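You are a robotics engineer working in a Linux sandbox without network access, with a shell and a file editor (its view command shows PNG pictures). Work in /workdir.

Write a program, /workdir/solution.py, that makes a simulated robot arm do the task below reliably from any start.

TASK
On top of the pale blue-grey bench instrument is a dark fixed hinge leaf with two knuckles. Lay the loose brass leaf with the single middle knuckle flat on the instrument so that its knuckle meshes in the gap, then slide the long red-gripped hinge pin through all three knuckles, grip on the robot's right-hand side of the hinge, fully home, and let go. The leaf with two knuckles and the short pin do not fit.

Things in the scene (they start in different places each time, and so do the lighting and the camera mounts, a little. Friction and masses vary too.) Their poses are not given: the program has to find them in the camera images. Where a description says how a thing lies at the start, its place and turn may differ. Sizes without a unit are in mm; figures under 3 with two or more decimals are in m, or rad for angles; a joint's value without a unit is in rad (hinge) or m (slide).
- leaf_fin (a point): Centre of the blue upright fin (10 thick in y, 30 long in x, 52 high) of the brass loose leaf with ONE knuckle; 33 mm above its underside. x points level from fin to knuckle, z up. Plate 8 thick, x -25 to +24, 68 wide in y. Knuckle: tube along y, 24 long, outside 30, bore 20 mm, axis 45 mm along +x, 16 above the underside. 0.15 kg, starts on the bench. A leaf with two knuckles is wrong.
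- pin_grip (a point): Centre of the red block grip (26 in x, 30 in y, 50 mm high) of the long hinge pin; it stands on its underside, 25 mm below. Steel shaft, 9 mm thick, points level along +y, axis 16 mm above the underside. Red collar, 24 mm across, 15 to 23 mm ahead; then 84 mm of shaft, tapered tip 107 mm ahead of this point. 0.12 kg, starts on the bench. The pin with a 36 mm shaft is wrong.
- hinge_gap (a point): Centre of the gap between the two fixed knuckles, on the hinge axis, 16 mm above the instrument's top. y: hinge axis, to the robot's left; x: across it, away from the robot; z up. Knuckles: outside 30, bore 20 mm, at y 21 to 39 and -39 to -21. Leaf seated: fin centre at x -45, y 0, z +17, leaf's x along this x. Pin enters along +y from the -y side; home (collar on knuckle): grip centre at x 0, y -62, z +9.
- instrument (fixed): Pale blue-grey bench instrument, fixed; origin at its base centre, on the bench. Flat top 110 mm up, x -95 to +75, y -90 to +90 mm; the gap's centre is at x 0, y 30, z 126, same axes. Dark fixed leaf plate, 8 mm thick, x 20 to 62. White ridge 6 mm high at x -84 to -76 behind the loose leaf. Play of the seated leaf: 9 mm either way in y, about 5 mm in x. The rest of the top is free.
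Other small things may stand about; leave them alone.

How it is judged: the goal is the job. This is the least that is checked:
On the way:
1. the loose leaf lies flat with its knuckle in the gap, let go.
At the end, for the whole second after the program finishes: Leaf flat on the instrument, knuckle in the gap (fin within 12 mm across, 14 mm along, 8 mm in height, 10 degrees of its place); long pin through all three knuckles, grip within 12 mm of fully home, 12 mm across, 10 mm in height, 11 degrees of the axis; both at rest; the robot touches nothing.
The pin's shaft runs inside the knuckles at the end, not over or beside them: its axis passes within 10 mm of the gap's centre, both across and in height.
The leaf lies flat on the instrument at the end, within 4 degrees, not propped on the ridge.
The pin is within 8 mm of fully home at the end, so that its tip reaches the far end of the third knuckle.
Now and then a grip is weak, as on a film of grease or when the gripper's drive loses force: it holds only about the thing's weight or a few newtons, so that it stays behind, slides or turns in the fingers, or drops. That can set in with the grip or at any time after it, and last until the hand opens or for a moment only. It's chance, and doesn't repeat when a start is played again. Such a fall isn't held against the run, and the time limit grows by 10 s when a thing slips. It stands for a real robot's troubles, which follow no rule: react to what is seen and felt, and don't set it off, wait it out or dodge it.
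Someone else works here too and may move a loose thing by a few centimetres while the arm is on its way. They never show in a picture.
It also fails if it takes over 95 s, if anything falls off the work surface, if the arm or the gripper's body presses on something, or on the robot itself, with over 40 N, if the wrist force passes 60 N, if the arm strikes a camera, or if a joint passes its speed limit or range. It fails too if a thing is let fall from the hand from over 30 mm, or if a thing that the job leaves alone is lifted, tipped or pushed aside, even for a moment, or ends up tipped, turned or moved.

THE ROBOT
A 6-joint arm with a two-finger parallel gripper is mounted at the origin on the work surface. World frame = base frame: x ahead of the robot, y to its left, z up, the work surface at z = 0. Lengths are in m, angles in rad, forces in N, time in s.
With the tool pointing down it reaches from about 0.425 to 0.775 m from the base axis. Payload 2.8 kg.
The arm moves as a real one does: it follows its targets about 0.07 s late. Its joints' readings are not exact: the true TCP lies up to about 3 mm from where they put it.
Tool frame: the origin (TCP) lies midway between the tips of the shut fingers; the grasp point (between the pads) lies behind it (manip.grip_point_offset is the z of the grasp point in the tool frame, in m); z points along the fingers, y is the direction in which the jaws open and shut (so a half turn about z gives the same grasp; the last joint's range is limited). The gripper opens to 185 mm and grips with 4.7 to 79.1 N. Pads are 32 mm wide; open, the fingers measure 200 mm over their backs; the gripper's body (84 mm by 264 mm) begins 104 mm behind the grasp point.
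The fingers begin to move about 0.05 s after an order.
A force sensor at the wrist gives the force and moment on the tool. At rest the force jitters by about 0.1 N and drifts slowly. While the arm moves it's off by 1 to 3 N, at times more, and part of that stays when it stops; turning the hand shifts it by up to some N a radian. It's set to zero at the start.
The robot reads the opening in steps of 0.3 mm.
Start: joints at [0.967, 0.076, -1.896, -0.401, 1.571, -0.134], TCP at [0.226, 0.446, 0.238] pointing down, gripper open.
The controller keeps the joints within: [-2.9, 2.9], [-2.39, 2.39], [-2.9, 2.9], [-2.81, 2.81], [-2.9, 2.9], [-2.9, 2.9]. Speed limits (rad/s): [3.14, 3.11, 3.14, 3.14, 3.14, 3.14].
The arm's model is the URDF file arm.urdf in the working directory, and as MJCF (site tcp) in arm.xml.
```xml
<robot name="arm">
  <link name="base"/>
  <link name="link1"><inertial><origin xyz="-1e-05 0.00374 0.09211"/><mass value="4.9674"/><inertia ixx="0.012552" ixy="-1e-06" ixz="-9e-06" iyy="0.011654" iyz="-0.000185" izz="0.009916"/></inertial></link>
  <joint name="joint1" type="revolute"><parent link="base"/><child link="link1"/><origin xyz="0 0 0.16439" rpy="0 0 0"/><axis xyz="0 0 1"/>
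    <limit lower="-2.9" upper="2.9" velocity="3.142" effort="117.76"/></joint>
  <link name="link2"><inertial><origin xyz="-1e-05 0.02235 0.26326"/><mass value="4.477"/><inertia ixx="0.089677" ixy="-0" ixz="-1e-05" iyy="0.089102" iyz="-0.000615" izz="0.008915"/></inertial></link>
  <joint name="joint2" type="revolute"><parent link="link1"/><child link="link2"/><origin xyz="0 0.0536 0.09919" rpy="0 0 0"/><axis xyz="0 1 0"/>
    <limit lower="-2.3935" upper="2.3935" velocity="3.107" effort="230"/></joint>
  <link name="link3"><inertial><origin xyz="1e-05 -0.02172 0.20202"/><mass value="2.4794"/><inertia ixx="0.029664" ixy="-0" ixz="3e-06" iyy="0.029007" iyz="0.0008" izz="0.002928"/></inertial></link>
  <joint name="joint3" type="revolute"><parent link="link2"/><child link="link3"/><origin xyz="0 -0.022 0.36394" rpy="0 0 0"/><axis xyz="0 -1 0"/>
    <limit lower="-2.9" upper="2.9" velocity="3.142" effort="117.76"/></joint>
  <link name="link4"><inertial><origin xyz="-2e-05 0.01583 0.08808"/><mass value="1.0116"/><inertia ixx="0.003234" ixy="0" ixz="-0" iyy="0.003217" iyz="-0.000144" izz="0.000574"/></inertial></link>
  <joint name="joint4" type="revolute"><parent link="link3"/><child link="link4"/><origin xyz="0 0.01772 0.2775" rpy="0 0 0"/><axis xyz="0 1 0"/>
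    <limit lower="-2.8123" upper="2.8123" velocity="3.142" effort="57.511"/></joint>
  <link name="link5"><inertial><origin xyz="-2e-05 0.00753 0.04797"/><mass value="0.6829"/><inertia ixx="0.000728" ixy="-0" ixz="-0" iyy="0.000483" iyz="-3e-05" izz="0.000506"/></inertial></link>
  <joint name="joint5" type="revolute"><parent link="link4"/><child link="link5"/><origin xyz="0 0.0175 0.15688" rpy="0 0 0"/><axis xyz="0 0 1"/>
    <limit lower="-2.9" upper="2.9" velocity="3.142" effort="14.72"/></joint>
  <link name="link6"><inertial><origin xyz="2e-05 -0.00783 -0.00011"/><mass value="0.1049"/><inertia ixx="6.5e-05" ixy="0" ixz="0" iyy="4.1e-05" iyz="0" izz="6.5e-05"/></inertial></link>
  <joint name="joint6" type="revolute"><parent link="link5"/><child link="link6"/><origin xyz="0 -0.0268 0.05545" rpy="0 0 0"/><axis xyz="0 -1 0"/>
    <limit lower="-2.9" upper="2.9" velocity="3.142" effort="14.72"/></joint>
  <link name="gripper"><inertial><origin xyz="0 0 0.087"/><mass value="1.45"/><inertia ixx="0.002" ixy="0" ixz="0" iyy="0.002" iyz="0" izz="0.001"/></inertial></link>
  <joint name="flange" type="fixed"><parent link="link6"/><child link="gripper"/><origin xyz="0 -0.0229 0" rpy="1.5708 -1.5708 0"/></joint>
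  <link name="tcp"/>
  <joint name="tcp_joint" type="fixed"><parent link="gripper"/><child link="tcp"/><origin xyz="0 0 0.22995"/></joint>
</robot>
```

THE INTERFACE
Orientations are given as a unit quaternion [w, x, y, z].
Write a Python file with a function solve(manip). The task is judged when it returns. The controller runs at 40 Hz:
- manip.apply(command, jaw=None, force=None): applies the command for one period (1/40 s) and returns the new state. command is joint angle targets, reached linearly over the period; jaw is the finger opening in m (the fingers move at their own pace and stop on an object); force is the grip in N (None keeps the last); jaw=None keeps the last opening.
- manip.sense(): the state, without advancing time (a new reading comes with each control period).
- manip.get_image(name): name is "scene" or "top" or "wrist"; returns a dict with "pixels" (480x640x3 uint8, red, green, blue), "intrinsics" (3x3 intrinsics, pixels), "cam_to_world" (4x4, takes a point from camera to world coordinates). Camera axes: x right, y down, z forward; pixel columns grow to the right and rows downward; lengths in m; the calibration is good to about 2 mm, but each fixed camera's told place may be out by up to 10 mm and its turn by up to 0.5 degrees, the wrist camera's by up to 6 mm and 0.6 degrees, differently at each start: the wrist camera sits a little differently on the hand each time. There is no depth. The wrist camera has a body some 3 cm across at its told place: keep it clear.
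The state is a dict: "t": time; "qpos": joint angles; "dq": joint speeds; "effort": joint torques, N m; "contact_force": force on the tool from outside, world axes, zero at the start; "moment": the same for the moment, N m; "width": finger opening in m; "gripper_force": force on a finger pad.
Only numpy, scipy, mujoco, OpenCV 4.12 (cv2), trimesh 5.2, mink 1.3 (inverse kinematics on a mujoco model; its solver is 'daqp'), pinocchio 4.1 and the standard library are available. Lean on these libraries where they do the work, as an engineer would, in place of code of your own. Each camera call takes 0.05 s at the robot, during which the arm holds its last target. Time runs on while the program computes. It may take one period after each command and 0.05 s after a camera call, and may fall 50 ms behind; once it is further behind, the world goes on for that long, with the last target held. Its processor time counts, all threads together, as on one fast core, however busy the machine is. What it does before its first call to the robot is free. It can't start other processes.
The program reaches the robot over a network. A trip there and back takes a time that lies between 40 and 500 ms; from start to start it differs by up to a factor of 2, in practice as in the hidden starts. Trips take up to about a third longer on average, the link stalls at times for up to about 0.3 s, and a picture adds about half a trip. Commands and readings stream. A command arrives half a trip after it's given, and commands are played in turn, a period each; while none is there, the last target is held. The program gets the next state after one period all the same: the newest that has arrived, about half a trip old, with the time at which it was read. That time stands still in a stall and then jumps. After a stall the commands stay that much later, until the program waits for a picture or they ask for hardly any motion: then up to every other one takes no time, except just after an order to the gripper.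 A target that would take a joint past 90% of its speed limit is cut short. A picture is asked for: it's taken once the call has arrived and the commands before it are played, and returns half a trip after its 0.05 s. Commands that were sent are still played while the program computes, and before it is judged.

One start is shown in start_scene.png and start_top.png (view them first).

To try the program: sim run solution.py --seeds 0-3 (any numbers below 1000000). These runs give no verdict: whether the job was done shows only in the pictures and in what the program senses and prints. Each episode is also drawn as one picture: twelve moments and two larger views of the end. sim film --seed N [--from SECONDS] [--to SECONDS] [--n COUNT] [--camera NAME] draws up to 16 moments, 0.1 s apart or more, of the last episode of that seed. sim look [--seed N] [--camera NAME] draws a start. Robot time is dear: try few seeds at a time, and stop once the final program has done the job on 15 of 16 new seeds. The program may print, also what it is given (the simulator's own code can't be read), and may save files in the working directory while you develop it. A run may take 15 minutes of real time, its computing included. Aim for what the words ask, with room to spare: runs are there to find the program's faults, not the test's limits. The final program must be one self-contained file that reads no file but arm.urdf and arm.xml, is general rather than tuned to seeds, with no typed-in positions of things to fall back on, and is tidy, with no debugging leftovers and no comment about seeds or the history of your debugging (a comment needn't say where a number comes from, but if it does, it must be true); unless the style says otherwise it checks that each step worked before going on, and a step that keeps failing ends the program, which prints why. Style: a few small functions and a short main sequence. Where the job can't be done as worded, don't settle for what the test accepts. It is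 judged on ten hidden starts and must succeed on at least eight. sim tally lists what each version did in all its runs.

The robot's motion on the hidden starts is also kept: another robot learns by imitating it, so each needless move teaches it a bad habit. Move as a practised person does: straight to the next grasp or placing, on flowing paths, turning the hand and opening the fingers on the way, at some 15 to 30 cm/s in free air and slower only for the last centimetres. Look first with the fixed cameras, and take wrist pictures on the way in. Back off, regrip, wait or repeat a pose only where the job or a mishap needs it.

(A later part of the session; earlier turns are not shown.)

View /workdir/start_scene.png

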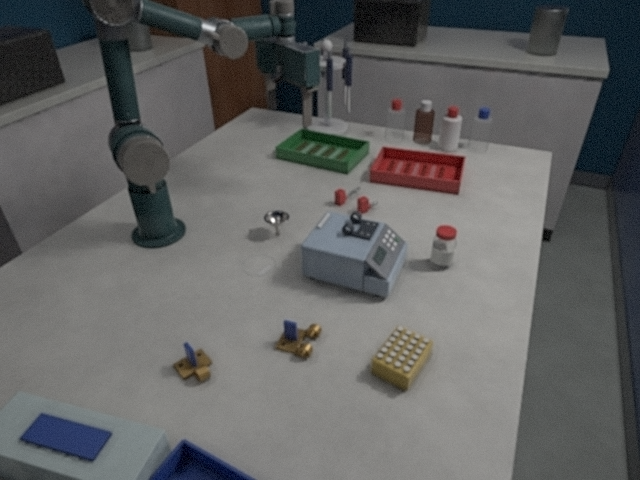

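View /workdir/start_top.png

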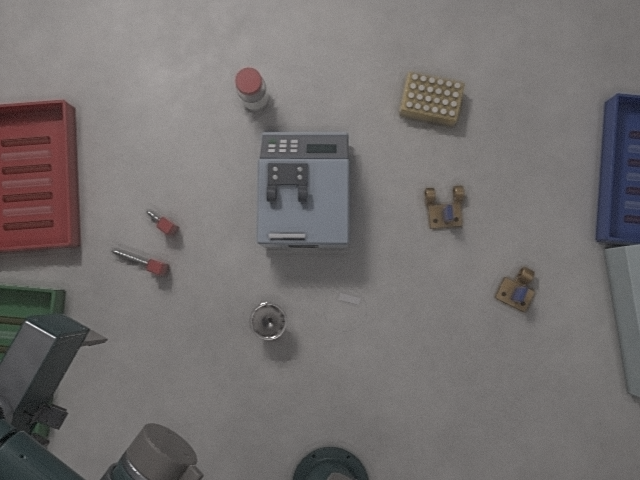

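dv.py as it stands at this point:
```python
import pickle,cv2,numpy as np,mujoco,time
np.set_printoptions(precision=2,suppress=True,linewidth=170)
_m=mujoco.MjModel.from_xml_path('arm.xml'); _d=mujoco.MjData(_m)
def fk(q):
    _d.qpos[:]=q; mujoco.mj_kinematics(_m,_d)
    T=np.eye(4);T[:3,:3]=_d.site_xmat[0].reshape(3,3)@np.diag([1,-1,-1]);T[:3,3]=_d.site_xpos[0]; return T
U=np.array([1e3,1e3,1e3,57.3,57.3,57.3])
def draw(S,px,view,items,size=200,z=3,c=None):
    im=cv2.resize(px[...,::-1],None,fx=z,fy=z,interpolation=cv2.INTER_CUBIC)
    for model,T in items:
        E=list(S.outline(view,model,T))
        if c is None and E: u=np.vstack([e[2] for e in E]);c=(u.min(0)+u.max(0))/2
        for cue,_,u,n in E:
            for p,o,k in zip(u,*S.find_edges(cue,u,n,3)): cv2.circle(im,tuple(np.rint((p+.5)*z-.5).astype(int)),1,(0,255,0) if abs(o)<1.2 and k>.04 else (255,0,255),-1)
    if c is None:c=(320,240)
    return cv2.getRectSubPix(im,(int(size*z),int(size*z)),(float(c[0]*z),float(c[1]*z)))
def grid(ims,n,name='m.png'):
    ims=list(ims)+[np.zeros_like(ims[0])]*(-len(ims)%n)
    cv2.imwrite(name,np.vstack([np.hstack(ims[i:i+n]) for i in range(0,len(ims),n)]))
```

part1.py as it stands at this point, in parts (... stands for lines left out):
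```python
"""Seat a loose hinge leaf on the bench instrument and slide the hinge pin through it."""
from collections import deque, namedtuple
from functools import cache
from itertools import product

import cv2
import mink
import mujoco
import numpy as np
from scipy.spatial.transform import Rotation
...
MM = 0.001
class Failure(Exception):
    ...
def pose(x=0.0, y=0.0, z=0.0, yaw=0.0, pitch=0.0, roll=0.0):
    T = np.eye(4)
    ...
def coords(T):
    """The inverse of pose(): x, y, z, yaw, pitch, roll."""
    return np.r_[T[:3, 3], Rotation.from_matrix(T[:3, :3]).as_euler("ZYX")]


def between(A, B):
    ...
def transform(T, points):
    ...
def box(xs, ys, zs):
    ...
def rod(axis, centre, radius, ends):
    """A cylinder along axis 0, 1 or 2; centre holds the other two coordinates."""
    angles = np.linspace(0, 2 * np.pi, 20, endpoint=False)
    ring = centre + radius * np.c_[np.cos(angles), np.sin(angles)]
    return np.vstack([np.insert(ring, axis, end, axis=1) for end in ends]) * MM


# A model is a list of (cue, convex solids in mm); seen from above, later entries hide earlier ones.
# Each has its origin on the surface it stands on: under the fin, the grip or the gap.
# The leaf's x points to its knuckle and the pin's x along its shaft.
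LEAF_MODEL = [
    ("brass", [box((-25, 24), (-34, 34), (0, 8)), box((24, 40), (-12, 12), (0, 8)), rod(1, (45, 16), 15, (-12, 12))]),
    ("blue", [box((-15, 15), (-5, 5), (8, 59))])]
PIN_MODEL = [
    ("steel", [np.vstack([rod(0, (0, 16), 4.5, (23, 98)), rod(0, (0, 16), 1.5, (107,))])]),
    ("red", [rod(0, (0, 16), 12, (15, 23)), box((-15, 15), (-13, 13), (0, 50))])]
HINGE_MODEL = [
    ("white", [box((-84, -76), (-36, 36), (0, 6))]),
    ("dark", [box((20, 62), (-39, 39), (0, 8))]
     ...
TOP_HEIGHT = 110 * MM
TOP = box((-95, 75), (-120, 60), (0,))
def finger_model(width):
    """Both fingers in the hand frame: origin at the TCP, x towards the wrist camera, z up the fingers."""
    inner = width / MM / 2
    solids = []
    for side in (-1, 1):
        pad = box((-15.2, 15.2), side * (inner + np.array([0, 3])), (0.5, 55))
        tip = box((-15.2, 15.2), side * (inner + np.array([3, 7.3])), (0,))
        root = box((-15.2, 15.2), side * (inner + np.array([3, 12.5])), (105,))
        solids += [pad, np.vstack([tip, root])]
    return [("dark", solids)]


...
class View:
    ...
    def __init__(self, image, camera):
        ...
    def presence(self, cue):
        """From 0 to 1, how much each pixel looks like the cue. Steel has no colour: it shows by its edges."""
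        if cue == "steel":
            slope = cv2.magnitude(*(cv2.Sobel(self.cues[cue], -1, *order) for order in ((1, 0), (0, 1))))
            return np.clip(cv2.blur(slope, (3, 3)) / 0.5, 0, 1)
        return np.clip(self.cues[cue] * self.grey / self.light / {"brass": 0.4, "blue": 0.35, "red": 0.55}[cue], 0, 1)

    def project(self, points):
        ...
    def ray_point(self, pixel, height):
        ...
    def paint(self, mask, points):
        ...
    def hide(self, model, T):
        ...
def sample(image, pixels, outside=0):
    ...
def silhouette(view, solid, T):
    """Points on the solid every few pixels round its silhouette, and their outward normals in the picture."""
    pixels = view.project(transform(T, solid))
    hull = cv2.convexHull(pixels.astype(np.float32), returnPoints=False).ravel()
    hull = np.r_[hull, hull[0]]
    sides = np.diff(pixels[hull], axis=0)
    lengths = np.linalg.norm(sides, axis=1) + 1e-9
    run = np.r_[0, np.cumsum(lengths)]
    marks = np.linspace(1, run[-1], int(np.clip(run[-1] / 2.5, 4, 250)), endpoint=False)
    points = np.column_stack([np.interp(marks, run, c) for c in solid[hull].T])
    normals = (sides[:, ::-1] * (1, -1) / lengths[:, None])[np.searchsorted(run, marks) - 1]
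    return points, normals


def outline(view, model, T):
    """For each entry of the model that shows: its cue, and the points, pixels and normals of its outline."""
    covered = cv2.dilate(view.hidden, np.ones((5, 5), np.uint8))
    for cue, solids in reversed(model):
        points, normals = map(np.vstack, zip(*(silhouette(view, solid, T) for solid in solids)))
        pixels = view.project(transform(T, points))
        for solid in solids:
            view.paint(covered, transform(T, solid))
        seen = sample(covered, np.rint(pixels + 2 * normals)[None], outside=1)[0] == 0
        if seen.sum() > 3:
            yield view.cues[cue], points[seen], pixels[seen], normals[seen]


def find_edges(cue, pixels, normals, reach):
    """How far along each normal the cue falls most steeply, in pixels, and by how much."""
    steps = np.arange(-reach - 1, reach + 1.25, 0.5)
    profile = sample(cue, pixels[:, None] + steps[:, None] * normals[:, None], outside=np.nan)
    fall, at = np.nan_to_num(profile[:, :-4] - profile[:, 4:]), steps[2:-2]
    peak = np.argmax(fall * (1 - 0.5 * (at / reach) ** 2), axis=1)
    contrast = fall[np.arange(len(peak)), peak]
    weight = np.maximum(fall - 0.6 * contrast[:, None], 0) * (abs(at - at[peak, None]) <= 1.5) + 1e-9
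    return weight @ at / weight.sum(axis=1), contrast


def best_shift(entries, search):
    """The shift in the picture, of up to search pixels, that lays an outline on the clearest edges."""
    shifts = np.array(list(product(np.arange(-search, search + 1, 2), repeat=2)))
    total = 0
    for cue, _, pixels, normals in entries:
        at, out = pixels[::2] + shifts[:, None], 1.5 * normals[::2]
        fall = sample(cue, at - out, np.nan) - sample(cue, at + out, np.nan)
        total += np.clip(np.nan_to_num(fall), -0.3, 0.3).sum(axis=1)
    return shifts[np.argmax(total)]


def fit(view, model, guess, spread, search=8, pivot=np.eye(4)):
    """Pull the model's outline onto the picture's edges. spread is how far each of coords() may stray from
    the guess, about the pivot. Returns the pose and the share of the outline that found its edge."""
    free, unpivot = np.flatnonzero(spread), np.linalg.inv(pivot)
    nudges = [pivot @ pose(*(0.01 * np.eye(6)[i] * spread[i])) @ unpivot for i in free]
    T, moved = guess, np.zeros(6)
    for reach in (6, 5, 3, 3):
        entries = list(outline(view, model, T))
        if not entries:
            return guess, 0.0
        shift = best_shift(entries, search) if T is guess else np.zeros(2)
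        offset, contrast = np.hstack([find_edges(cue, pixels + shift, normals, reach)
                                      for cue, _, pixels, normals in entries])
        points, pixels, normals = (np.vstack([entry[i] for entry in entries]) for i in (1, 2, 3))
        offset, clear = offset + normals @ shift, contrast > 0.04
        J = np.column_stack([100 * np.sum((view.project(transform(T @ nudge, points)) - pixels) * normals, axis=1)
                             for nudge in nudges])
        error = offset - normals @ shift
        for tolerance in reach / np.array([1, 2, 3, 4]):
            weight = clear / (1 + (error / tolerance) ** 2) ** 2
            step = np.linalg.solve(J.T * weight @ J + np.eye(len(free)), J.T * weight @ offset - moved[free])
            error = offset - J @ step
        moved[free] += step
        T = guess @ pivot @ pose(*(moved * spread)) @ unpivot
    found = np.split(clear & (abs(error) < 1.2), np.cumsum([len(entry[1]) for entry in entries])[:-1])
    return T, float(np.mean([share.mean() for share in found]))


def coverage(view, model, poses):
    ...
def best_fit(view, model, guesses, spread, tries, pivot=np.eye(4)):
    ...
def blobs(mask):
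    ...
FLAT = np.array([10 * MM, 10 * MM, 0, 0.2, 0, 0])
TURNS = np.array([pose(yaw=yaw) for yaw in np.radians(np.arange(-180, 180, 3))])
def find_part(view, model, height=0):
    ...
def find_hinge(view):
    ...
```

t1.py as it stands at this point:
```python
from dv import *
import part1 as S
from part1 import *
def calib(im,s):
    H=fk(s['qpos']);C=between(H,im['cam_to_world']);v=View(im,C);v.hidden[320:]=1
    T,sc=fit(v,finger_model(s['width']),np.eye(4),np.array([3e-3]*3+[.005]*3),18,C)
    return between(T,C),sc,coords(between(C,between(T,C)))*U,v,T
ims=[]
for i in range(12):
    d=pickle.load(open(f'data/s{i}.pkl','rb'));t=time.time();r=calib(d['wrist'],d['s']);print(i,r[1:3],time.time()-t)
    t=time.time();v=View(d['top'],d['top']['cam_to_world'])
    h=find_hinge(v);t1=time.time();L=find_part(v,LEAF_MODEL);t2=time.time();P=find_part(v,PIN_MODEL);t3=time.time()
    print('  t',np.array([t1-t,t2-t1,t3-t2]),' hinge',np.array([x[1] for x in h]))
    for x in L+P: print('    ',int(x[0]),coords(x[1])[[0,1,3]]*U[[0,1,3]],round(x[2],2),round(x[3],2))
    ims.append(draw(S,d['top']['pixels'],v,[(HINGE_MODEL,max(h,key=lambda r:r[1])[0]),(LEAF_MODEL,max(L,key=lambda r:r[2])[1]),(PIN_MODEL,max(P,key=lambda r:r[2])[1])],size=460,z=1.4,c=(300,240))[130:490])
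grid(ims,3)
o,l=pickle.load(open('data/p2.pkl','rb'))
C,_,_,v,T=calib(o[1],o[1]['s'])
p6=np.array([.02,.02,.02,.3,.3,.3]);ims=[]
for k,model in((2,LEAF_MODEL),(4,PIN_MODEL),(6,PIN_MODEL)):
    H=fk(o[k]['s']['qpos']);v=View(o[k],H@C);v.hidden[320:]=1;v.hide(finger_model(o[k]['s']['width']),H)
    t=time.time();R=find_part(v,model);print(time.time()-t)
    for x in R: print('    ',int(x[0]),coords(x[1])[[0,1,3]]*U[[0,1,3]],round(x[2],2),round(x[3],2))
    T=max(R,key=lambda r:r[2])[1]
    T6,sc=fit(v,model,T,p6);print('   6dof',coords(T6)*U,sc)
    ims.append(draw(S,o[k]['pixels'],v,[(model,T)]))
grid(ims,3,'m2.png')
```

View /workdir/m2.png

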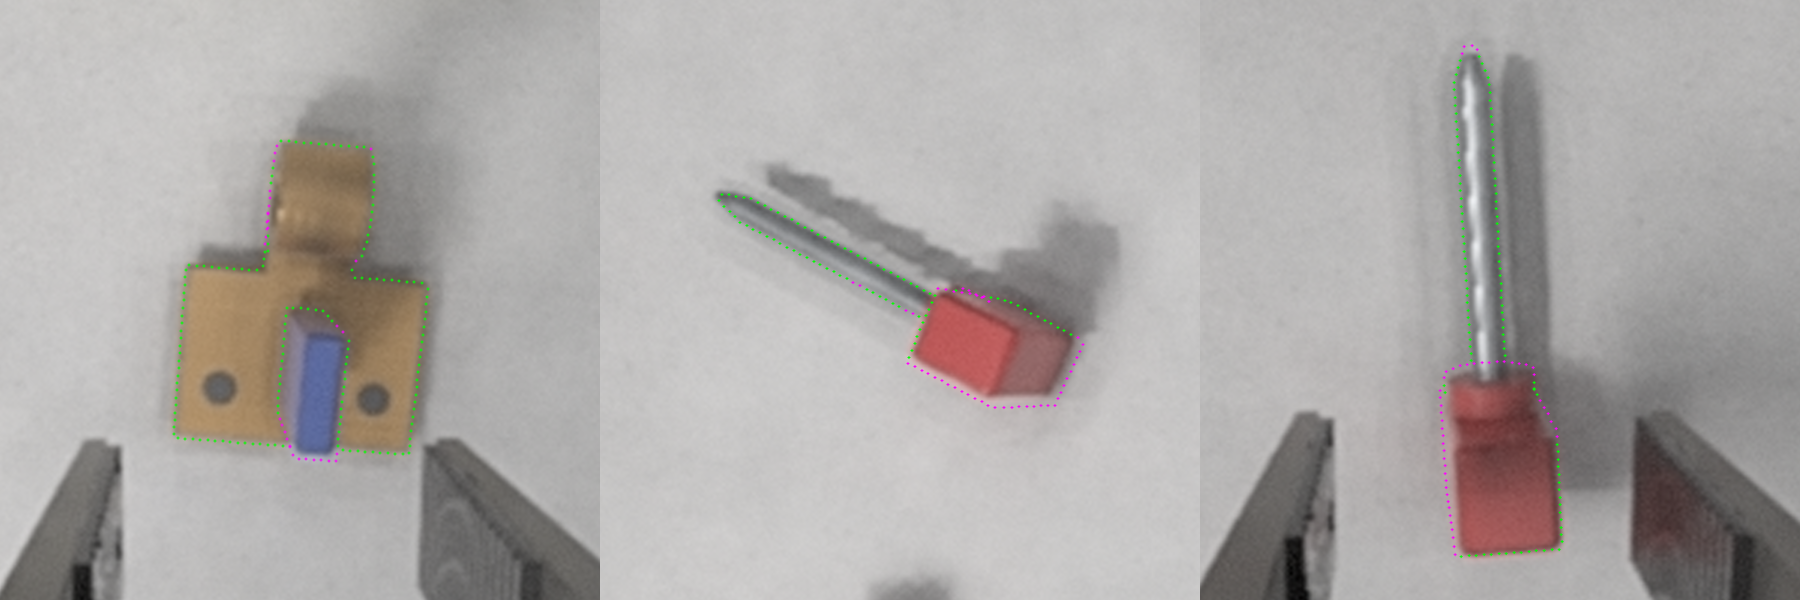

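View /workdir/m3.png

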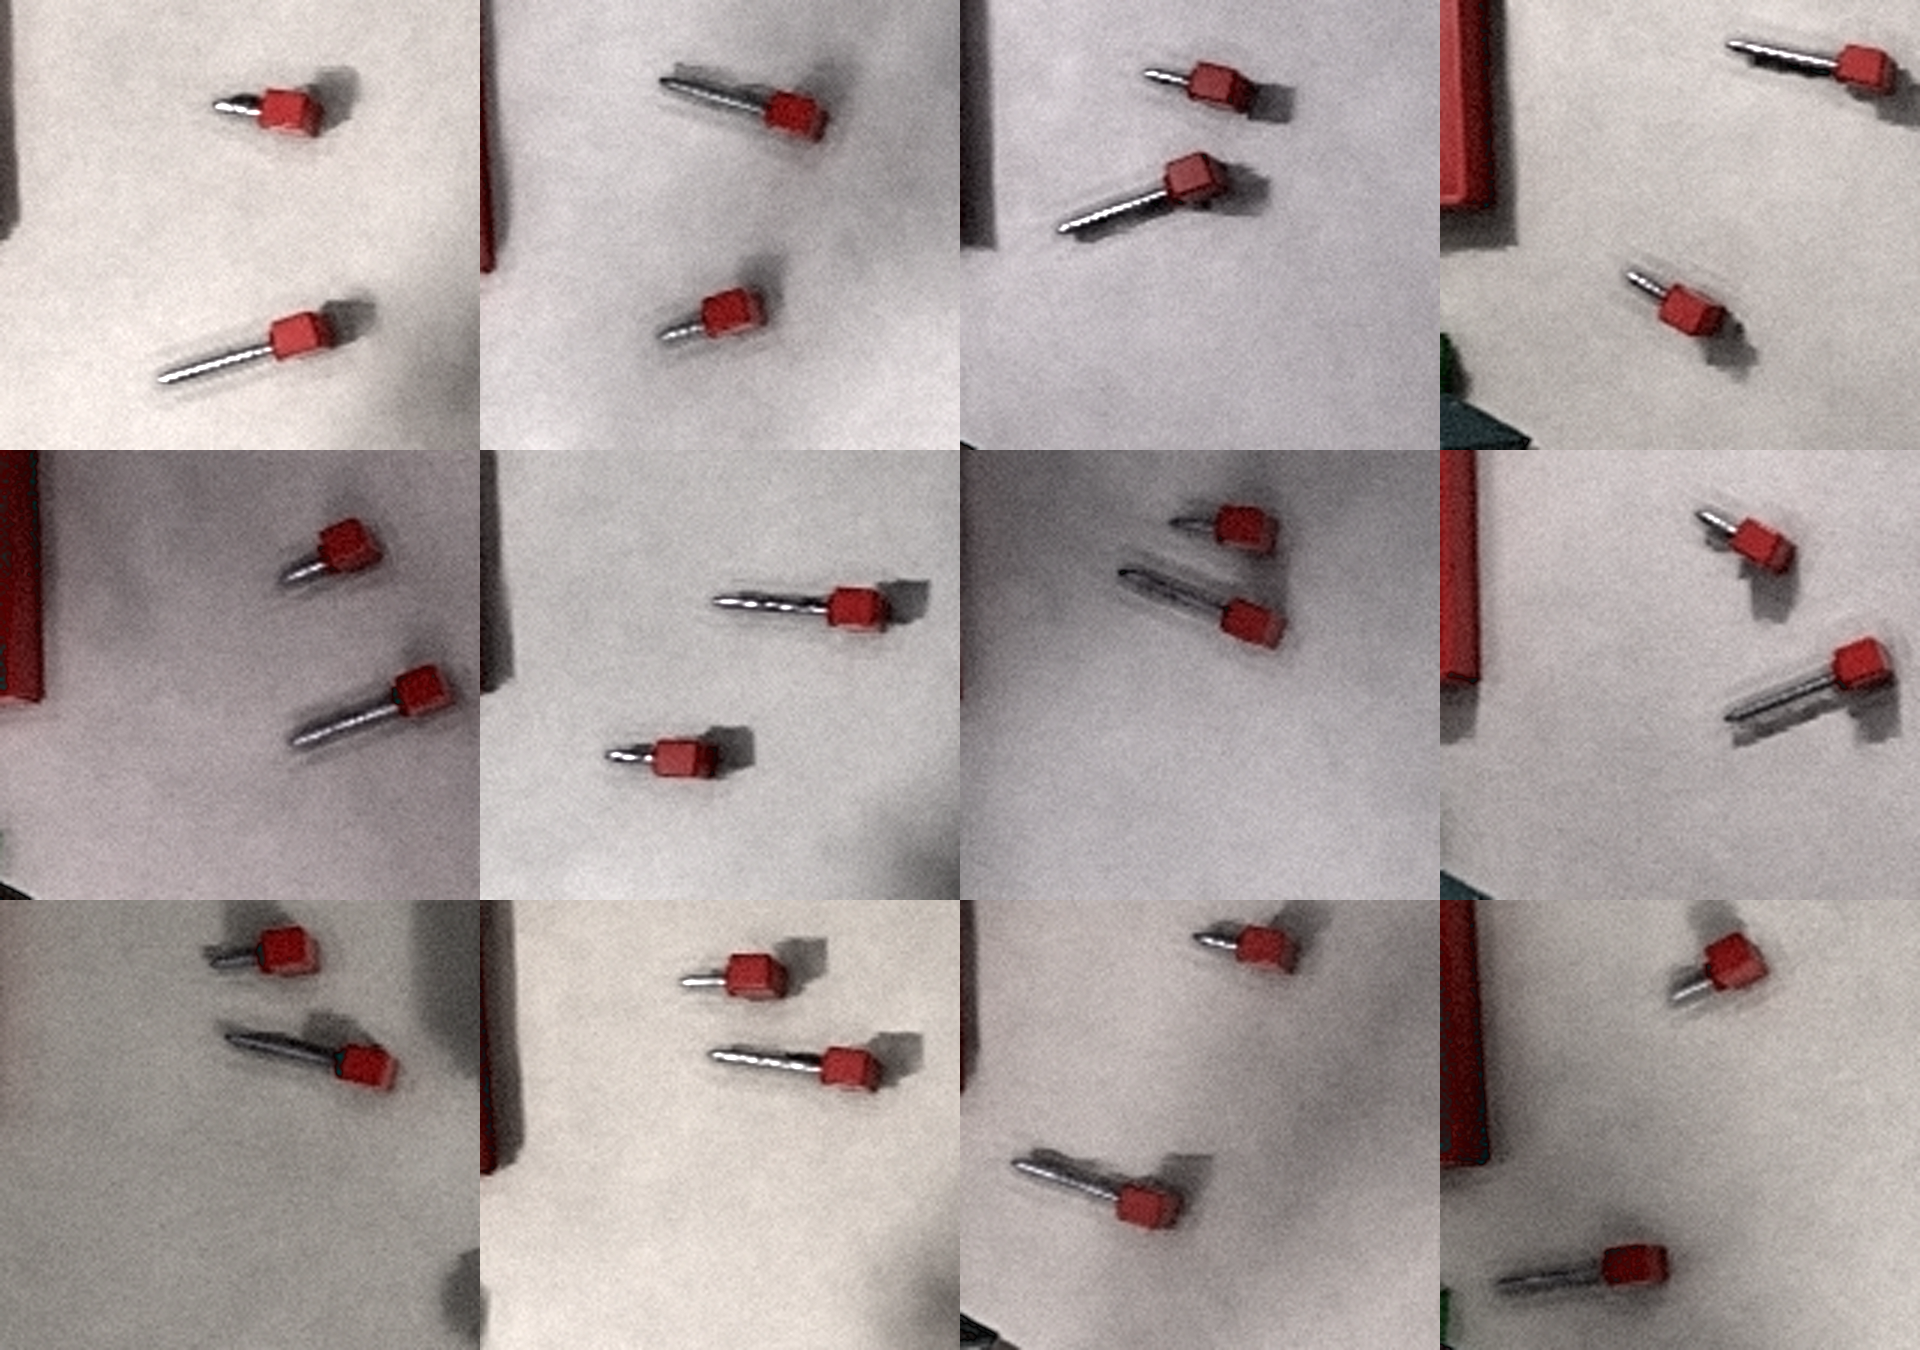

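```bash
cd /workdir; cat > solution.py <<'E'
"""Seat a loose hinge leaf on the bench instrument and slide the hinge pin through it."""
from collections import deque, namedtuple
from functools import cache
from itertools import product

import cv2
import mink
import mujoco
import numpy as np
from scipy.spatial.transform import Rotation

cv2.setNumThreads(1)
MM = 0.001


class Failure(Exception):
    """The job cannot go on."""


class Mishap(Exception):
    """An attempt went wrong and the hand is empty: look again and retry."""


# ---------------------------------------------------------------- geometry

def pose(x=0.0, y=0.0, z=0.0, yaw=0.0, pitch=0.0, roll=0.0):
    T = np.eye(4)
    T[:3, :3] = Rotation.from_euler("ZYX", [yaw, pitch, roll]).as_matrix()
    T[:3, 3] = x, y, z
    return T


def coords(T):
    """The inverse of pose(): x, y, z, yaw, pitch, roll."""
    return np.r_[T[:3, 3], Rotation.from_matrix(T[:3, :3]).as_euler("ZYX", suppress_warnings=True)]


def between(A, B):
    return np.linalg.solve(A, B)


def transform(T, points):
    return points @ T[:3, :3].T + T[:3, 3]


def at_height(T, z):
    return pose(z=z - T[2, 3]) @ T


def box(xs, ys, zs, bevel=0):
    corners = np.array(list(product(xs, ys, zs)), float)
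    if bevel:
        inward = bevel * np.sign(corners.mean(axis=0) - corners)
        corners = np.vstack([corners + inward * axes for axes in 1 - np.eye(3)])
    return corners * MM


def rod(axis, centre, radius, ends):
    """A cylinder along axis 0, 1 or 2; centre holds the other two coordinates."""
    angles = np.linspace(0, 2 * np.pi, 20, endpoint=False)
    ring = centre + radius * np.c_[np.cos(angles), np.sin(angles)]
    return np.vstack([np.insert(ring, axis, end, axis=1) for end in ends]) * MM


# A model is a list of (cue, convex solids), given in mm; seen from above, later entries hide earlier ones.
# Each has its origin on the surface it stands on: under the fin, the grip or the gap.
# The leaf's x points to its knuckle and the pin's x along its shaft.
LEAF_MODEL = [
    ("brass", [box((-25, 24), (-34, 34), (0, 8), 0.5), box((24, 40), (-12, 12), (0, 8)),
               rod(1, (45, 16), 15, (-11.7, 11.7))]),
    ("blue", [box((-15, 15), (-5, 5), (8, 59), 1)])]
PIN_MODEL = [
    ("steel", [rod(0, (0, 16), 4.5, (23, 55)), rod(0, (0, 16), 4.5, (55, 78)),
               np.vstack([rod(0, (0, 16), 4.5, (78, 98)), rod(0, (0, 16), 1.5, (107,))])]),
    ("red", [rod(0, (0, 16), 11.7, (15, 23)), box((-15, 15), (-13, 13), (0, 50), 1.5)])]
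HINGE_MODEL = [
    ("white", [box((-84, -76), (-36, 36), (0, 6), 1)]),
    ("dark", [box((20, 62), (-39, 39), (0, 8))]
     + [box((5, 20), ys, (0, 8)) for ys in ((21, 39), (-39, -21))]
     + [rod(1, (0, 16), 15, ys) for ys in ((21, 39), (-39, -21))]),
    ("white", [rod(2, xy, 5, (9,)) for xy in product((33, 50), (-24, 24))])]
TOP_HEIGHT = 110 * MM
TOP = box((-95, 75), (-120, 60), (0,))

# patch: the cue by which a part is spotted and the point at that patch's centre;
# thickness: between the pads; opening: of the jaws on the way in; home: its place in the hinge frame.
Part = namedtuple("Part", "name model patch centre thickness opening home")
LEAF = Part("leaf", LEAF_MODEL, "brass", np.array([10, 0, 8]) * MM, 10 * MM, 40 * MM, pose(x=-45 * MM))
PIN = Part("pin", PIN_MODEL, "red", np.array([2, 0, 25]) * MM, 26 * MM, 46 * MM, pose(y=-62 * MM, yaw=np.pi / 2))


def finger_model(width):
    """Both fingers in the hand frame: origin at the TCP, x towards the wrist camera, z up the fingers."""
    inner = width / MM / 2
    solids = []
    for side in (-1, 1):
        pad = box((-15.2, 15.2), side * (inner + np.array([0, 3])), (0.5, 55))
        tip = box((-15.2, 15.2), side * (inner + np.array([3, 7.3])), (0,))
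        root = box((-15.2, 15.2), side * (inner + np.array([3, 12.5])), (105,))
        solids += [pad, np.vstack([tip, root])]
    return [("dark", solids)]


# ---------------------------------------------------------------- vision

FLAT = np.array([10 * MM, 10 * MM, 0, 0.2, 0, 0])
LOOSE = np.array([10 * MM, 10 * MM, 3 * MM, 0.2, 0.1, 0.1])
IN_JAWS = np.array([10 * MM, 1 * MM, 5 * MM, 0.01, 0.2, 0.01])
TURNS = np.array([pose(yaw=yaw) for yaw in np.radians(np.arange(-180, 180, 3))])
BODY_ROW = 320  # below this row the wrist camera sees the gripper's body


class View:
    """One picture: its camera, a map for each cue, and the pixels that are hidden."""

    def __init__(self, image, camera):
        self.K, self.camera, self.to_camera = image["intrinsics"], camera, np.linalg.inv(camera)
        self.rgb = r, g, b = cv2.split(cv2.GaussianBlur(image["pixels"].astype(np.float32), (5, 5), 0.8))
        self.light = (r + g + b) / 3 + 5
        self.grey = np.median(self.light[:BODY_ROW:8, ::8])
        level = np.log(cv2.max(r, b) + 10)
        self.cues = {"brass": (r - b) / self.grey, "blue": (b - r) / self.grey, "red": (r - g) / self.grey,
                     "dark": -level, "steel": -level, "white": level}
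        self.hidden = np.zeros(r.shape, np.uint8)
        self.presence = cache(self.presence)

    def presence(self, cue):
        """From 0 to 1, how much each pixel looks like the cue. Steel has no colour: it shows by its edges."""
        if cue == "steel":
            slope = cv2.magnitude(*(cv2.Sobel(self.cues[cue], -1, *order) for order in ((1, 0), (0, 1))))
            return np.clip(cv2.blur(slope, (3, 3)) / 0.4, 0, 1)
        r, g, b = self.rgb
        if cue == "brass":
            return np.clip(5 * cv2.min(g - b, 2 * (r - g)) / self.light, 0, 1)
        return np.clip((4 * (b - r) if cue == "blue" else 2.5 * (r - g - abs(g - b))) / self.light, 0, 1)

    def project(self, points):
        p = transform(self.to_camera, points) @ self.K.T
        return p[..., :2] / np.maximum(p[..., 2:], 0.01)

    def ray_point(self, pixel, height):
        ray = self.camera[:3, :3] @ np.linalg.solve(self.K, np.r_[pixel, 1])
        return self.camera[:3, 3] + ray * (height - self.camera[2, 3]) / ray[2]

    def paint(self, mask, points):
        cv2.fillConvexPoly(mask, cv2.convexHull(np.rint(self.project(points)).astype(np.int32)), 1)

    def hide(self, model, T):
        for _, solids in model:
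            for solid in solids:
                self.paint(self.hidden, transform(T, solid))


def sample(image, pixels, outside=0):
    pixels = pixels.astype(np.float32)
    return cv2.remap(image, pixels[..., 0], pixels[..., 1], cv2.INTER_LINEAR, borderValue=outside)


def silhouette(view, solid, T):
    """Points on the solid every few pixels round its silhouette, and their outward normals in the picture."""
    pixels = view.project(transform(T, solid))
    hull = cv2.convexHull(pixels.astype(np.float32), returnPoints=False).ravel()
    hull = np.r_[hull, hull[0]]
    sides = np.diff(pixels[hull], axis=0)
    lengths = np.linalg.norm(sides, axis=1) + 1e-9
    run = np.r_[0, np.cumsum(lengths)]
    marks = np.linspace(0.01, 0.99, int(np.clip(run[-1] / 2.5, 4, 250))) * run[-1]
    points = np.column_stack([np.interp(marks, run, c) for c in solid[hull].T])
    normals = (sides[:, ::-1] * (1, -1) / lengths[:, None])[np.searchsorted(run, marks) - 1]
    return points, normals


def outline(view, model, T):
    """For each entry of the model that shows: its cue, and the points, pixels and normals of its outline."""
    covered = cv2.dilate(view.hidden, np.ones((5, 5), np.uint8))
    for cue, solids in reversed(model):
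        points, normals = map(np.vstack, zip(*(silhouette(view, solid, T) for solid in solids)))
        pixels = view.project(transform(T, points))
        for solid in solids:
            view.paint(covered, transform(T, solid))
        seen = sample(covered, np.rint(pixels + 2 * normals)[None], outside=1)[0] == 0
        if seen.sum() > 3:
            yield view.cues[cue], points[seen], pixels[seen], normals[seen]


def find_edges(cue, pixels, normals, reach):
    """How far along each normal the cue falls most steeply, in pixels, and by how much."""
    steps = np.arange(-reach - 1, reach + 1.25, 0.5)
    profile = sample(cue, pixels[:, None] + steps[:, None] * normals[:, None], outside=np.nan)
    fall, at = np.nan_to_num(profile[:, :-4] - profile[:, 4:]), steps[2:-2]
    peak = np.argmax(fall * (1 - 0.5 * (at / reach) ** 2), axis=1)
    contrast = fall[np.arange(len(peak)), peak]
    weight = np.maximum(fall - 0.6 * contrast[:, None], 0) * (abs(at - at[peak, None]) <= 1.5) + 1e-9
    return weight @ at / weight.sum(axis=1), contrast


def best_shift(entries, search):
    """The shift in the picture, of up to search pixels, that lays an outline on the clearest edges."""
    shifts = np.array(list(product(np.arange(-search, search + 1, 2), repeat=2)))
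    total = 0
    for cue, _, pixels, normals in entries:
        at, out = pixels[::2] + shifts[:, None], 1.5 * normals[::2]
        fall = sample(cue, at - out, np.nan) - sample(cue, at + out, np.nan)
        total += np.clip(np.nan_to_num(fall), -0.3, 0.3).sum(axis=1)
    return shifts[np.argmax(total)]


def fit(view, model, guess, spread, search=4, pivot=np.eye(4)):
    """Pull the model's outline onto the picture's edges. spread is how far each of coords() may stray from
    the guess, about the pivot. Returns the pose and the share of the outline that found its edge."""
    free, unpivot = np.flatnonzero(spread), np.linalg.inv(pivot)
    nudges = [pivot @ pose(*(0.01 * np.eye(6)[i] * spread[i])) @ unpivot for i in free]
    T, moved = guess, np.zeros(6)
    for reach in (6, 5, 3, 3):
        entries = list(outline(view, model, T))
        if not entries:
            return guess, 0.0
        shift = best_shift(entries, search) if T is guess else np.zeros(2)
        error, contrast = np.hstack([find_edges(cue, pixels + shift, normals, reach)
                                     for cue, _, pixels, normals in entries])
        points, pixels, normals = (np.vstack([entry[i] for entry in entries]) for i in (1, 2, 3))
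        offset, clear = error + normals @ shift, contrast > 0.04
        J = np.column_stack([100 * np.sum((view.project(transform(T @ nudge, points)) - pixels) * normals, axis=1)
                             for nudge in nudges])
        for tolerance in reach / np.array([1, 2, 3, 4]):
            weight = clear / (1 + (error / tolerance) ** 2) ** 2
            step = np.linalg.solve(J.T * weight @ J + np.eye(len(free)), J.T * weight @ offset - moved[free])
            error = offset - J @ step
        moved[free] += step
        T = guess @ pivot @ pose(*(moved * spread)) @ unpivot
    found = np.split(clear & (abs(error) < 1.5), np.cumsum([len(entry[1]) for entry in entries])[:-1])
    return T, float(np.mean([share.mean() for share in found]))


def coverage(view, model, poses):
    """For each of many poses, from 0 to 1, how well all the model's solids lie on pixels that look like them."""
    shares = []
    for cue, solids in model:
        for solid in solids:
            inner = np.vstack([solid.mean(axis=0) + k * (solid - solid.mean(axis=0)) for k in (0.4, 0.85)])
            pixels = view.project(inner @ poses[:, :3, :3].transpose(0, 2, 1) + poses[:, None, :3, 3])
            seen = sample(view.hidden, pixels, outside=1) == 0
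            shares.append((np.sum(sample(view.presence(cue), pixels) * seen, axis=1) + 1) / (seen.sum(axis=1) + 2))
    return np.sqrt(np.mean(shares, axis=0) * np.min(shares, axis=0))


def best_fit(view, model, guesses, spread, tries, pivot=np.eye(4)):
    """Fit from the most promising few of many guesses, no two of them alike. Returns the best pose and its score."""
    promise, fits = coverage(view, model, guesses), []
    centres = np.array([solid.mean(axis=0) for _, solids in model for solid in solids])
    placed = centres @ guesses[:, :3, :3].transpose(0, 2, 1) + guesses[:, None, :3, 3]
    for _ in range(tries):
        i = np.argmax(promise)
        T, share = fit(view, model, guesses[i], spread, pivot=pivot)
        fits.append((T, share * coverage(view, model, T[None])[0]))
        promise[np.linalg.norm(placed - placed[i], axis=2).max(axis=1) < 12 * MM] = -1
    return best(fits)


def best(fits):
    return max(fits, key=lambda result: result[1], default=(None, 0.0))


def find_part(view, part, near=None):
    """The best match for a part standing on the bench within reach, and its score."""
    _, _, stats, pixels = cv2.connectedComponentsWithStats((view.presence(part.patch) > 0.55).astype(np.uint8))
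    fits = []
    for pixel, area in zip(pixels[1:], stats[1:, cv2.CC_STAT_AREA]):
        centre = view.ray_point(pixel, part.centre[2])
        size = area * (transform(view.to_camera, centre)[2] / view.K[0, 0] / MM) ** 2
        close = near is None or np.linalg.norm(centre[:2] - near[:2, 3]) < 0.12
        if 400 < size < 6000 and close and np.hypot(*centre[:2]) < 0.82:
            fits.append(best_fit(view, part.model, pose(*centre) @ TURNS @ pose(*-part.centre), FLAT, 2))
    return best(fits)


def find_hinge(view):
    """The hinge frame in the overhead picture, starting from the pale blue patch of the instrument."""
    tint = cv2.blur(view.cues["blue"], (7, 7))
    tint -= np.median(tint[::4, ::4])
    patches, _ = cv2.findContours(((tint > 0.07) & (view.light > 0.7 * view.grey)).astype(np.uint8),
                                  cv2.RETR_EXTERNAL, cv2.CHAIN_APPROX_SIMPLE)
    fits = []
    for patch in patches:
        a, b, c, _ = (view.ray_point(p, TOP_HEIGHT) for p in cv2.boxPoints(cv2.minAreaRect(patch)))
        if all(0.14 < np.linalg.norm(side) < 0.27 for side in (a - b, b - c)):
            for yaw in np.arctan2(*(a - b)[1::-1]) + np.arange(4) * np.pi / 2:
                guess = pose(*(a + c) / 2, yaw) @ pose(*-TOP.mean(axis=0))
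                fits.append(fit(view, HINGE_MODEL, guess, 2 * FLAT, search=16))
    return best(fits)


# ---------------------------------------------------------------- the robot

PERIOD = 0.025
FAST, NEAR, SLOW = 0.28, 0.10, 0.04  # m/s
TURN_RATE = 1.3  # rad/s
GRIP_FORCE = 22
BUMP_FORCE = 8
FRICTION_LAG = np.array([1.2, 2.6, 3.5, 2.5, 0, 1.5]) * 1e-3  # rad by which a moving joint trails its target
FLIP = pose(roll=np.pi)  # between the tool frame and the hand frame


class Robot:
    """Smooth guarded moves, the gripper and the cameras. All poses are of the hand frame (see finger_model)."""

    def __init__(self, manip):
        self.manip = manip
        model = mujoco.MjModel.from_xml_path("arm.xml")
        self.planned, self.measured = mink.Configuration(model), mink.Configuration(model)
        self.task = mink.FrameTask("tcp", "site", position_cost=1, orientation_cost=1)
        self.state = manip.sense()
        self.planned.update(self.state["qpos"])
        self.target, self.lead = self.hand(), np.zeros(6)
        self.mount = np.eye(4)

    def hand(self):
        self.measured.update(self.state["qpos"])
        return self.measured.get_transform_frame_to_world("tcp", "site").as_matrix() @ FLIP

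    def step(self, target, jaw=None):
        before = self.planned.q
        self.task.set_target(mink.SE3.from_matrix(target @ FLIP))
        for _ in range(2):
            self.planned.integrate_inplace(mink.solve_ik(self.planned, [self.task], 1, "daqp", 1e-6), 1)
        self.lead += 0.3 * (FRICTION_LAG * np.tanh((self.planned.q - before) / PERIOD / 0.01) - self.lead)
        self.target = target
        self.state = self.manip.apply(self.planned.q + self.lead, jaw=jaw, force=GRIP_FORCE)

    def path(self, legs, blend):
        """Poses one period apart through (pose, speed) legs; corners and speed changes take blend seconds."""
        points = np.array([coords(T) for T in [self.target] + [T for T, _ in legs]])
        bearing = np.arctan2(points[:, 1], points[:, 0])
        points[:, 3] = bearing + (points[:, 3] - bearing + np.pi) % (2 * np.pi) - np.pi
        steps = np.diff(points, axis=0)
        times = np.r_[0, np.cumsum(np.maximum(np.linalg.norm(steps[:, :3], axis=1) / [speed for _, speed in legs],
                                              np.linalg.norm(steps[:, 3:], axis=1) / TURN_RATE))]
        window = np.hanning(round(blend / PERIOD) + 2)[1:-1]
        clock = np.arange(-blend + 2 * PERIOD, times[-1] + blend, PERIOD)
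        return [pose(*p) for p in zip(*(np.convolve(np.interp(clock, times, c), window / window.sum(), "valid")
                                        for c in points.T))]

    def move(self, *legs, blend=0.35, jaw=None, holding=None):
        """Follow the legs. Returns False, with the pressure let off, if the hand met resistance on the way."""
        rest, forces = self.state["contact_force"], deque(maxlen=3)
        for target in self.path(legs, blend):
            self.step(target, jaw)
            if holding and not self.holds(holding):
                raise Mishap(f"the {holding.name} slipped out of the fingers")
            forces.append(np.linalg.norm(self.state["contact_force"] - rest))
            if len(forces) == 3 and min(forces) > BUMP_FORCE:
                for target in self.path([(self.hand(), FAST)], 0.1):
                    self.step(target)
                return False
        return True

    def holds(self, part):
        return abs(self.state["width"] - part.thickness) < 3 * MM

    def set_jaws(self, width):
        """Order an opening and wait until the fingers have reached it or press on something."""
        closing = width < self.state["width"]
        for _ in range(80):
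            self.step(self.target, width)
            pressing = closing and self.state["gripper_force"] > GRIP_FORCE / 2
            if pressing or abs(self.state["width"] - width) < 3 * MM:
                return

    def calibrate(self):
        """Find how the wrist camera really sits on the hand, from the fingers in its picture."""
        image = self.manip.get_image("wrist")
        told = between(self.hand(), image["cam_to_world"])
        view = View(image, told)
        view.hidden[BODY_ROW:] = 1
        spread = np.array([3 * MM, 3 * MM, 3 * MM, 0.005, 0.005, 0.005])
        T, share = fit(view, finger_model(self.state["width"]), np.eye(4), spread, search=18, pivot=told)
        if share < 0.5:
            raise Failure("the wrist camera does not show the fingers")
        self.told, self.mount = told, between(T, told)

    def wrist_view(self):
        """A wrist picture, and the pose of the hand when it was taken."""
        for _ in range(2):
            self.step(self.target)
        image = self.manip.get_image("wrist")
        self.state = self.manip.sense()
        hand = image["cam_to_world"] @ np.linalg.inv(self.told)
        view = View(image, hand @ self.mount)
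        view.hidden[BODY_ROW:] = 1
        view.hide(finger_model(self.state["width"]), hand)
        return view, hand

    def top_view(self):
        image = self.manip.get_image("top")
        return View(image, image["cam_to_world"])


# ---------------------------------------------------------------- the job

GRASP = pose(z=27 * MM)  # the hand in a part's frame
HOVER = 82 * MM
U = np.array([1e3, 1e3, 1e3, 57.3, 57.3, 57.3])


def say(tag, T, *rest):
    print(tag, np.round(coords(T) * U, 1), np.round(rest, 2))


def pick(robot, part, where):
    over = at_height(where, HOVER)
    cruise = TOP_HEIGHT + 80 * MM
    here = robot.target
    side = at_height(over, cruise)
    robot.move((at_height(here, max(cruise, here[2, 3])), FAST), (side, FAST), (over, FAST), blend=0.6, jaw=part.opening)
    view, hand = robot.wrist_view()
    old = where
    where, score = find_part(view, part, where)
    say("hover " + part.name, between(old, where), score)
    say("  6dof", between(where, fit(view, part.model, where, LOOSE)[0]))
    ok = robot.move((at_height(where, 66 * MM), NEAR), (where @ GRASP, NEAR))
    robot.set_jaws(0)
    view, hand = robot.wrist_view()
    T, share = fit(view, part.model, hand @ np.linalg.inv(GRASP), IN_JAWS, 8, GRASP)
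    say("  kin", between(hand, where), ok, robot.state["width"] * 1e3, robot.state["gripper_force"])
    say("  seen", between(hand, T), share)
    return pose(x=between(hand, T)[0, 3], z=-hand[2, 3]), between(hand, T)


def solve(manip):
    np.set_printoptions(suppress=True, linewidth=150)
    robot = Robot(manip)
    robot.calibrate()
    view = robot.top_view()
    (hinge, a), (leaf, b), (pin, c) = find_hinge(view), find_part(view, LEAF), find_part(view, PIN)
    say("hinge", hinge, a, b, c)
    held, ref = pick(robot, LEAF, leaf)
    over = pose(z=44 * MM) @ hinge @ LEAF.home @ np.linalg.inv(held)
    robot.move((at_height(robot.target, over[2, 3]), FAST), (over, FAST), blend=0.6, holding=LEAF)
    view, hand = robot.wrist_view()
    T, share = fit(view, LEAF_MODEL, hand @ ref, IN_JAWS, 8, GRASP)
    say("  carried", between(hand, T), share, robot.state["gripper_force"])
    view.hide(LEAF_MODEL, T)
    old = hinge
    hinge, share = fit(view, HINGE_MODEL, hinge, FLAT, 40)
    say("hinge B", between(old, hinge), share)
    seat = hinge @ LEAF.home @ np.linalg.inv(held)
    ok = robot.move((pose(z=32 * MM) @ seat, NEAR), (pose(z=6 * MM) @ seat, NEAR), (seat, SLOW), holding=LEAF)
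    f = robot.state["contact_force"]
    robot.set_jaws(30 * MM)
    view, hand = robot.wrist_view()
    say("  at seat", between(seat, hand), ok, *f)
    T, share = fit(view, LEAF_MODEL, hinge @ LEAF.home, LOOSE, 8)
    view.hide(LEAF_MODEL, T)
    old = hinge
    hinge, share2 = fit(view, HINGE_MODEL, hinge, FLAT)
    say("hinge C", between(old, hinge), share2)
    say("LEAF", between(hinge @ LEAF.home, T), share)
    leaf = T
    held, ref = pick(robot, PIN, pin)
    unheld = np.linalg.inv(held)
    def at(x, z):
        return hinge @ PIN.home @ pose(x=x * MM, z=z * MM) @ unheld
    robot.move((at_height(robot.target, at(0, 72)[2, 3]), FAST), (at(-98, 72), FAST), (at(-98, 2.5), 0.18), blend=0.55, holding=PIN)
    view, hand = robot.wrist_view()
    T, share = fit(view, PIN_MODEL, hand @ ref, IN_JAWS, 8, GRASP)
    say("  carried", between(hand, T), share, robot.state["gripper_force"])
    view.hide(PIN_MODEL, T)
    view.hide(LEAF_MODEL, leaf)
    old = hinge
    hinge, share = fit(view, HINGE_MODEL, hinge, FLAT * (1, 1, 1, 0.02, 1, 1), 8)
    say("hinge E", between(old, hinge), share)
    robot.goal = at(0, 0)
    ok = robot.move((at(-88, 2.5), SLOW), (at(-15, 2.5), 0.06), (at(0, 1), SLOW), holding=PIN)
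    f = robot.state["contact_force"]
    robot.set_jaws(40 * MM)
    view, hand = robot.wrist_view()
    say("  at home", between(at(0, 0), hand), ok, *f)
    T, share = fit(view, PIN_MODEL[1:], hinge @ PIN.home, LOOSE, 8)
    L, share3 = fit(view, LEAF_MODEL, leaf, LOOSE, 8)
    view.hide(LEAF_MODEL, L)
    view.hide(PIN_MODEL[1:], T)
    old = hinge
    hinge, share2 = fit(view, HINGE_MODEL, hinge, FLAT)
    say("hinge F", between(old, hinge), share2)
    say("PIN", between(hinge @ PIN.home, T), share)
    say("LEAF", between(hinge @ LEAF.home, L), share3)
    robot.move((pose(z=60 * MM) @ robot.target, 0.2))
E
cat > rec.py <<'E'
import sys, pickle, traceback, os
sys.path.insert(0,'/workdir')
import solution
class Proxy:
    def __init__(s,m): s.m=m; s.log=[]; s.ims=[]; s.grip_point_offset=m.grip_point_offset
    def apply(s,q,jaw=None,force=None):
        st=s.m.apply(q,jaw=jaw,force=force); s.log.append((q,jaw,st)); return st
    def sense(s): return s.m.sense()
    def get_image(s,n):
        im=s.m.get_image(n); s.ims.append(dict(im,name=n,s=s.m.sense(),k=len(s.log))); return im
def solve(manip):
    p=Proxy(manip)
    try: solution.solve(p)
    except Exception: print(traceback.format_exc()[-600:])
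    name='data/r_%d.pkl'%len([f for f in os.listdir('data') if f.startswith('r_')])
    name='data/new_%d.pkl'%int(p.ims[1]['cam_to_world'][0,3]*1e7)
    pickle.dump((p.ims,p.log),open(name,'wb')); print('SAVED',name,'t=%.1f'%manip.sense()['t'])
E
cat > run.sh <<'E'
#!/bin/bash
sim run rec.py --seeds $1 | tee last.txt
python3 - <<'P'
import re,os
for s,f in re.findall(r'^seed (\d+): (?:(?!^seed \d+: ).)*?SAVED (\S+)',open('last.txt').read(),re.S|re.M):
    os.replace(f,f'data/r{s}.pkl')
P
E
chmod +x run.sh
cat > t1.py <<'E'
from dv import *
import solution as S
from solution import *
ob=S.best_fit
def bf(*a,**k):
    r=ob(*a,**k);print('     ',coords(r[0])[[0,1,3]]*U[[0,1,3]],round(r[1],2));return r
S.best_fit=bf
for i in range(12):
    d=pickle.load(open(f'data/s{i}.pkl','rb'))
    t=time.time();v=View(d['top'],d['top']['cam_to_world'])
    h=find_hinge(v);t1=time.time();L=find_part(v,LEAF);t2=time.time();print();P=find_part(v,PIN);t3=time.time()
    print(i,'t',np.array([t1-t,t2-t1,t3-t2]),np.array([h[1],L[1],P[1]]))
E
python3 t1.py
```

```text
Traceback (most recent call last):
  File "/workdir/t1.py", line 11, in <module>
    h=find_hinge(v);t1=time.time();L=find_part(v,LEAF);t2=time.time();print();P=find_part(v,PIN);t3=time.time()
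                                     ~~~~~~~~~^^^^^^^^
  File "/workdir/solution.py", line 273, in find_part
    fits.append(best_fit(view, part.model, pose(*centre) @ TURNS @ pose(*-part.centre), FLAT, 2))
                ~~~~~~~~^^^^^^^^^^^^^^^^^^^^^^^^^^^^^^^^^^^^^^^^^^^^^^^^^^^^^^^^^^^^^^^^^^^^^^^^
  File "/workdir/t1.py", line 6, in bf
    r=ob(*a,**k);print('     ',coords(r[0])[[0,1,3]]*U[[0,1,3]],round(r[1],2));return r
                               ~~~~~~^^^^^^
  File "/workdir/solution.py", line 35, in coords
    return np.r_[T[:3, 3], Rotation.from_matrix(T[:3, :3]).as_euler("ZYX", suppress_warnings=True)]
                           ~~~~~~~~~~~~~~~~~~~~~~~~~~~~~~~~~~~~~~~~^^^^^^^^^^^^^^^^^^^^^^^^^^^^^^^
  File "scipy/spatial/transform/_rotation.pyx", line 2086, in scipy.spatial.transform._rotation.Rotation.as_euler
TypeError: as_euler() got an unexpected keyword argument 'suppress_warnings'
```

```bash
cd /workdir; sed -i 's/, suppress_warnings=True//' solution.py; python3 t1.py
```

```text
      [ 602.74 -308.64   11.58] 0.72
      [ 430.66 -249.38   -5.55] 0.2

      [583.13 328.17  74.91] 0.18
      [426.92 317.8  102.97] 0.76
0 t [0.04 0.03 0.03] [0.96 0.72 0.76]
      [ 611.35 -193.5    -5.23] 0.69
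      [ 388.87 -245.72   42.58] 0.27

      [577.01 333.98  70.59] 0.76
      [430.35 379.47  -8.77] 0.11
1 t [0.06 0.03 0.04] [0.95 0.69 0.76]
      [ 613.83 -189.74  -23.34] 0.65
      [ 403.87 -253.69   13.54] 0.24

      [ 610.83  369.69 -154.83] 0.22
      [529.09 373.67 115.49] 0.5
2 t [0.04 0.03 0.04] [0.94 0.65 0.5 ]
      [ 584.44 -250.37  -17.13] 0.64
      [ 426.89 -292.21   50.13] 0.31

      [581.27 265.81  84.58] 0.62
      [406.85 381.47  68.59] 0.17
3 t [0.05 0.03 0.03] [0.95 0.64 0.62]
      [ 561.37 -359.23  -17.77] 0.58
      [ 415.97 -289.6    51.22] 0.28

      [589.18 316.18 109.46] 0.16
      [486.56 266.6  110.67] 0.47
4 t [0.05 0.03 0.03] [0.99 0.58 0.47]
      [ 582.12 -288.21  111.7 ] 0.27
      [ 328.46 -330.15  -24.08] 0.71

      [538.88 271.16  82.54] 0.75
      [434.39 388.91  82.32] 0.14
5 t [0.04 0.03 0.03] [0.96 0.71 0.75]
      [ 679.01 -370.99 -164.46] 0.01
      [ 628.17 -342.22   65.32] 0.24
      [ 456.88 -169.98   -8.21] 0.49

      [598.86 330.79 110.65] 0.23
      [529.75 324.18  66.73] 0.67
6 t [0.04 0.04 0.03] [0.98 0.49 0.67]
      [ 530.95 -320.3    17.26] 0.67
      [ 410.11 -256.76   12.77] 0.21

      [ 591.53  347.12 -172.45] 0.11
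      [493.18 262.47 113.12] 0.54
7 t [0.04 0.03 0.03] [0.93 0.67 0.54]
      [ 604.05 -285.67   34.99] 0.29
      [ 433.72 -243.71   -6.52] 0.67

      [ 621.33  333.39 -154.11] 0.31
      [529.72 266.99  74.76] 0.78
8 t [0.04 0.03 0.03] [0.96 0.67 0.78]
      [ 568.36 -306.4    13.76] 0.2
      [ 370.78 -365.54   21.23] 0.64

      [ 622.7   353.24 -145.97] 0.11
      [559.55 288.64  79.54] 0.64
9 t [0.04 0.03 0.03] [0.95 0.64 0.64]
      [ 500.41 -347.48   17.63] 0.71
      [ 372.05 -280.63   22.11] 0.26

      [588.84 321.51  73.05] 0.16
      [404.59 397.84  69.21] 0.5
10 t [0.04 0.02 0.03] [0.95 0.71 0.5 ]
      [ 560.59 -317.61   33.1 ] 0.28
      [ 380.41 -349.37  -18.34] 0.73

      [610.25 357.26 109.66] 0.18
      [391.96 423.53  95.32] 0.54
11 t [0.04 0.02 0.03] [0.97 0.73 0.54]
```

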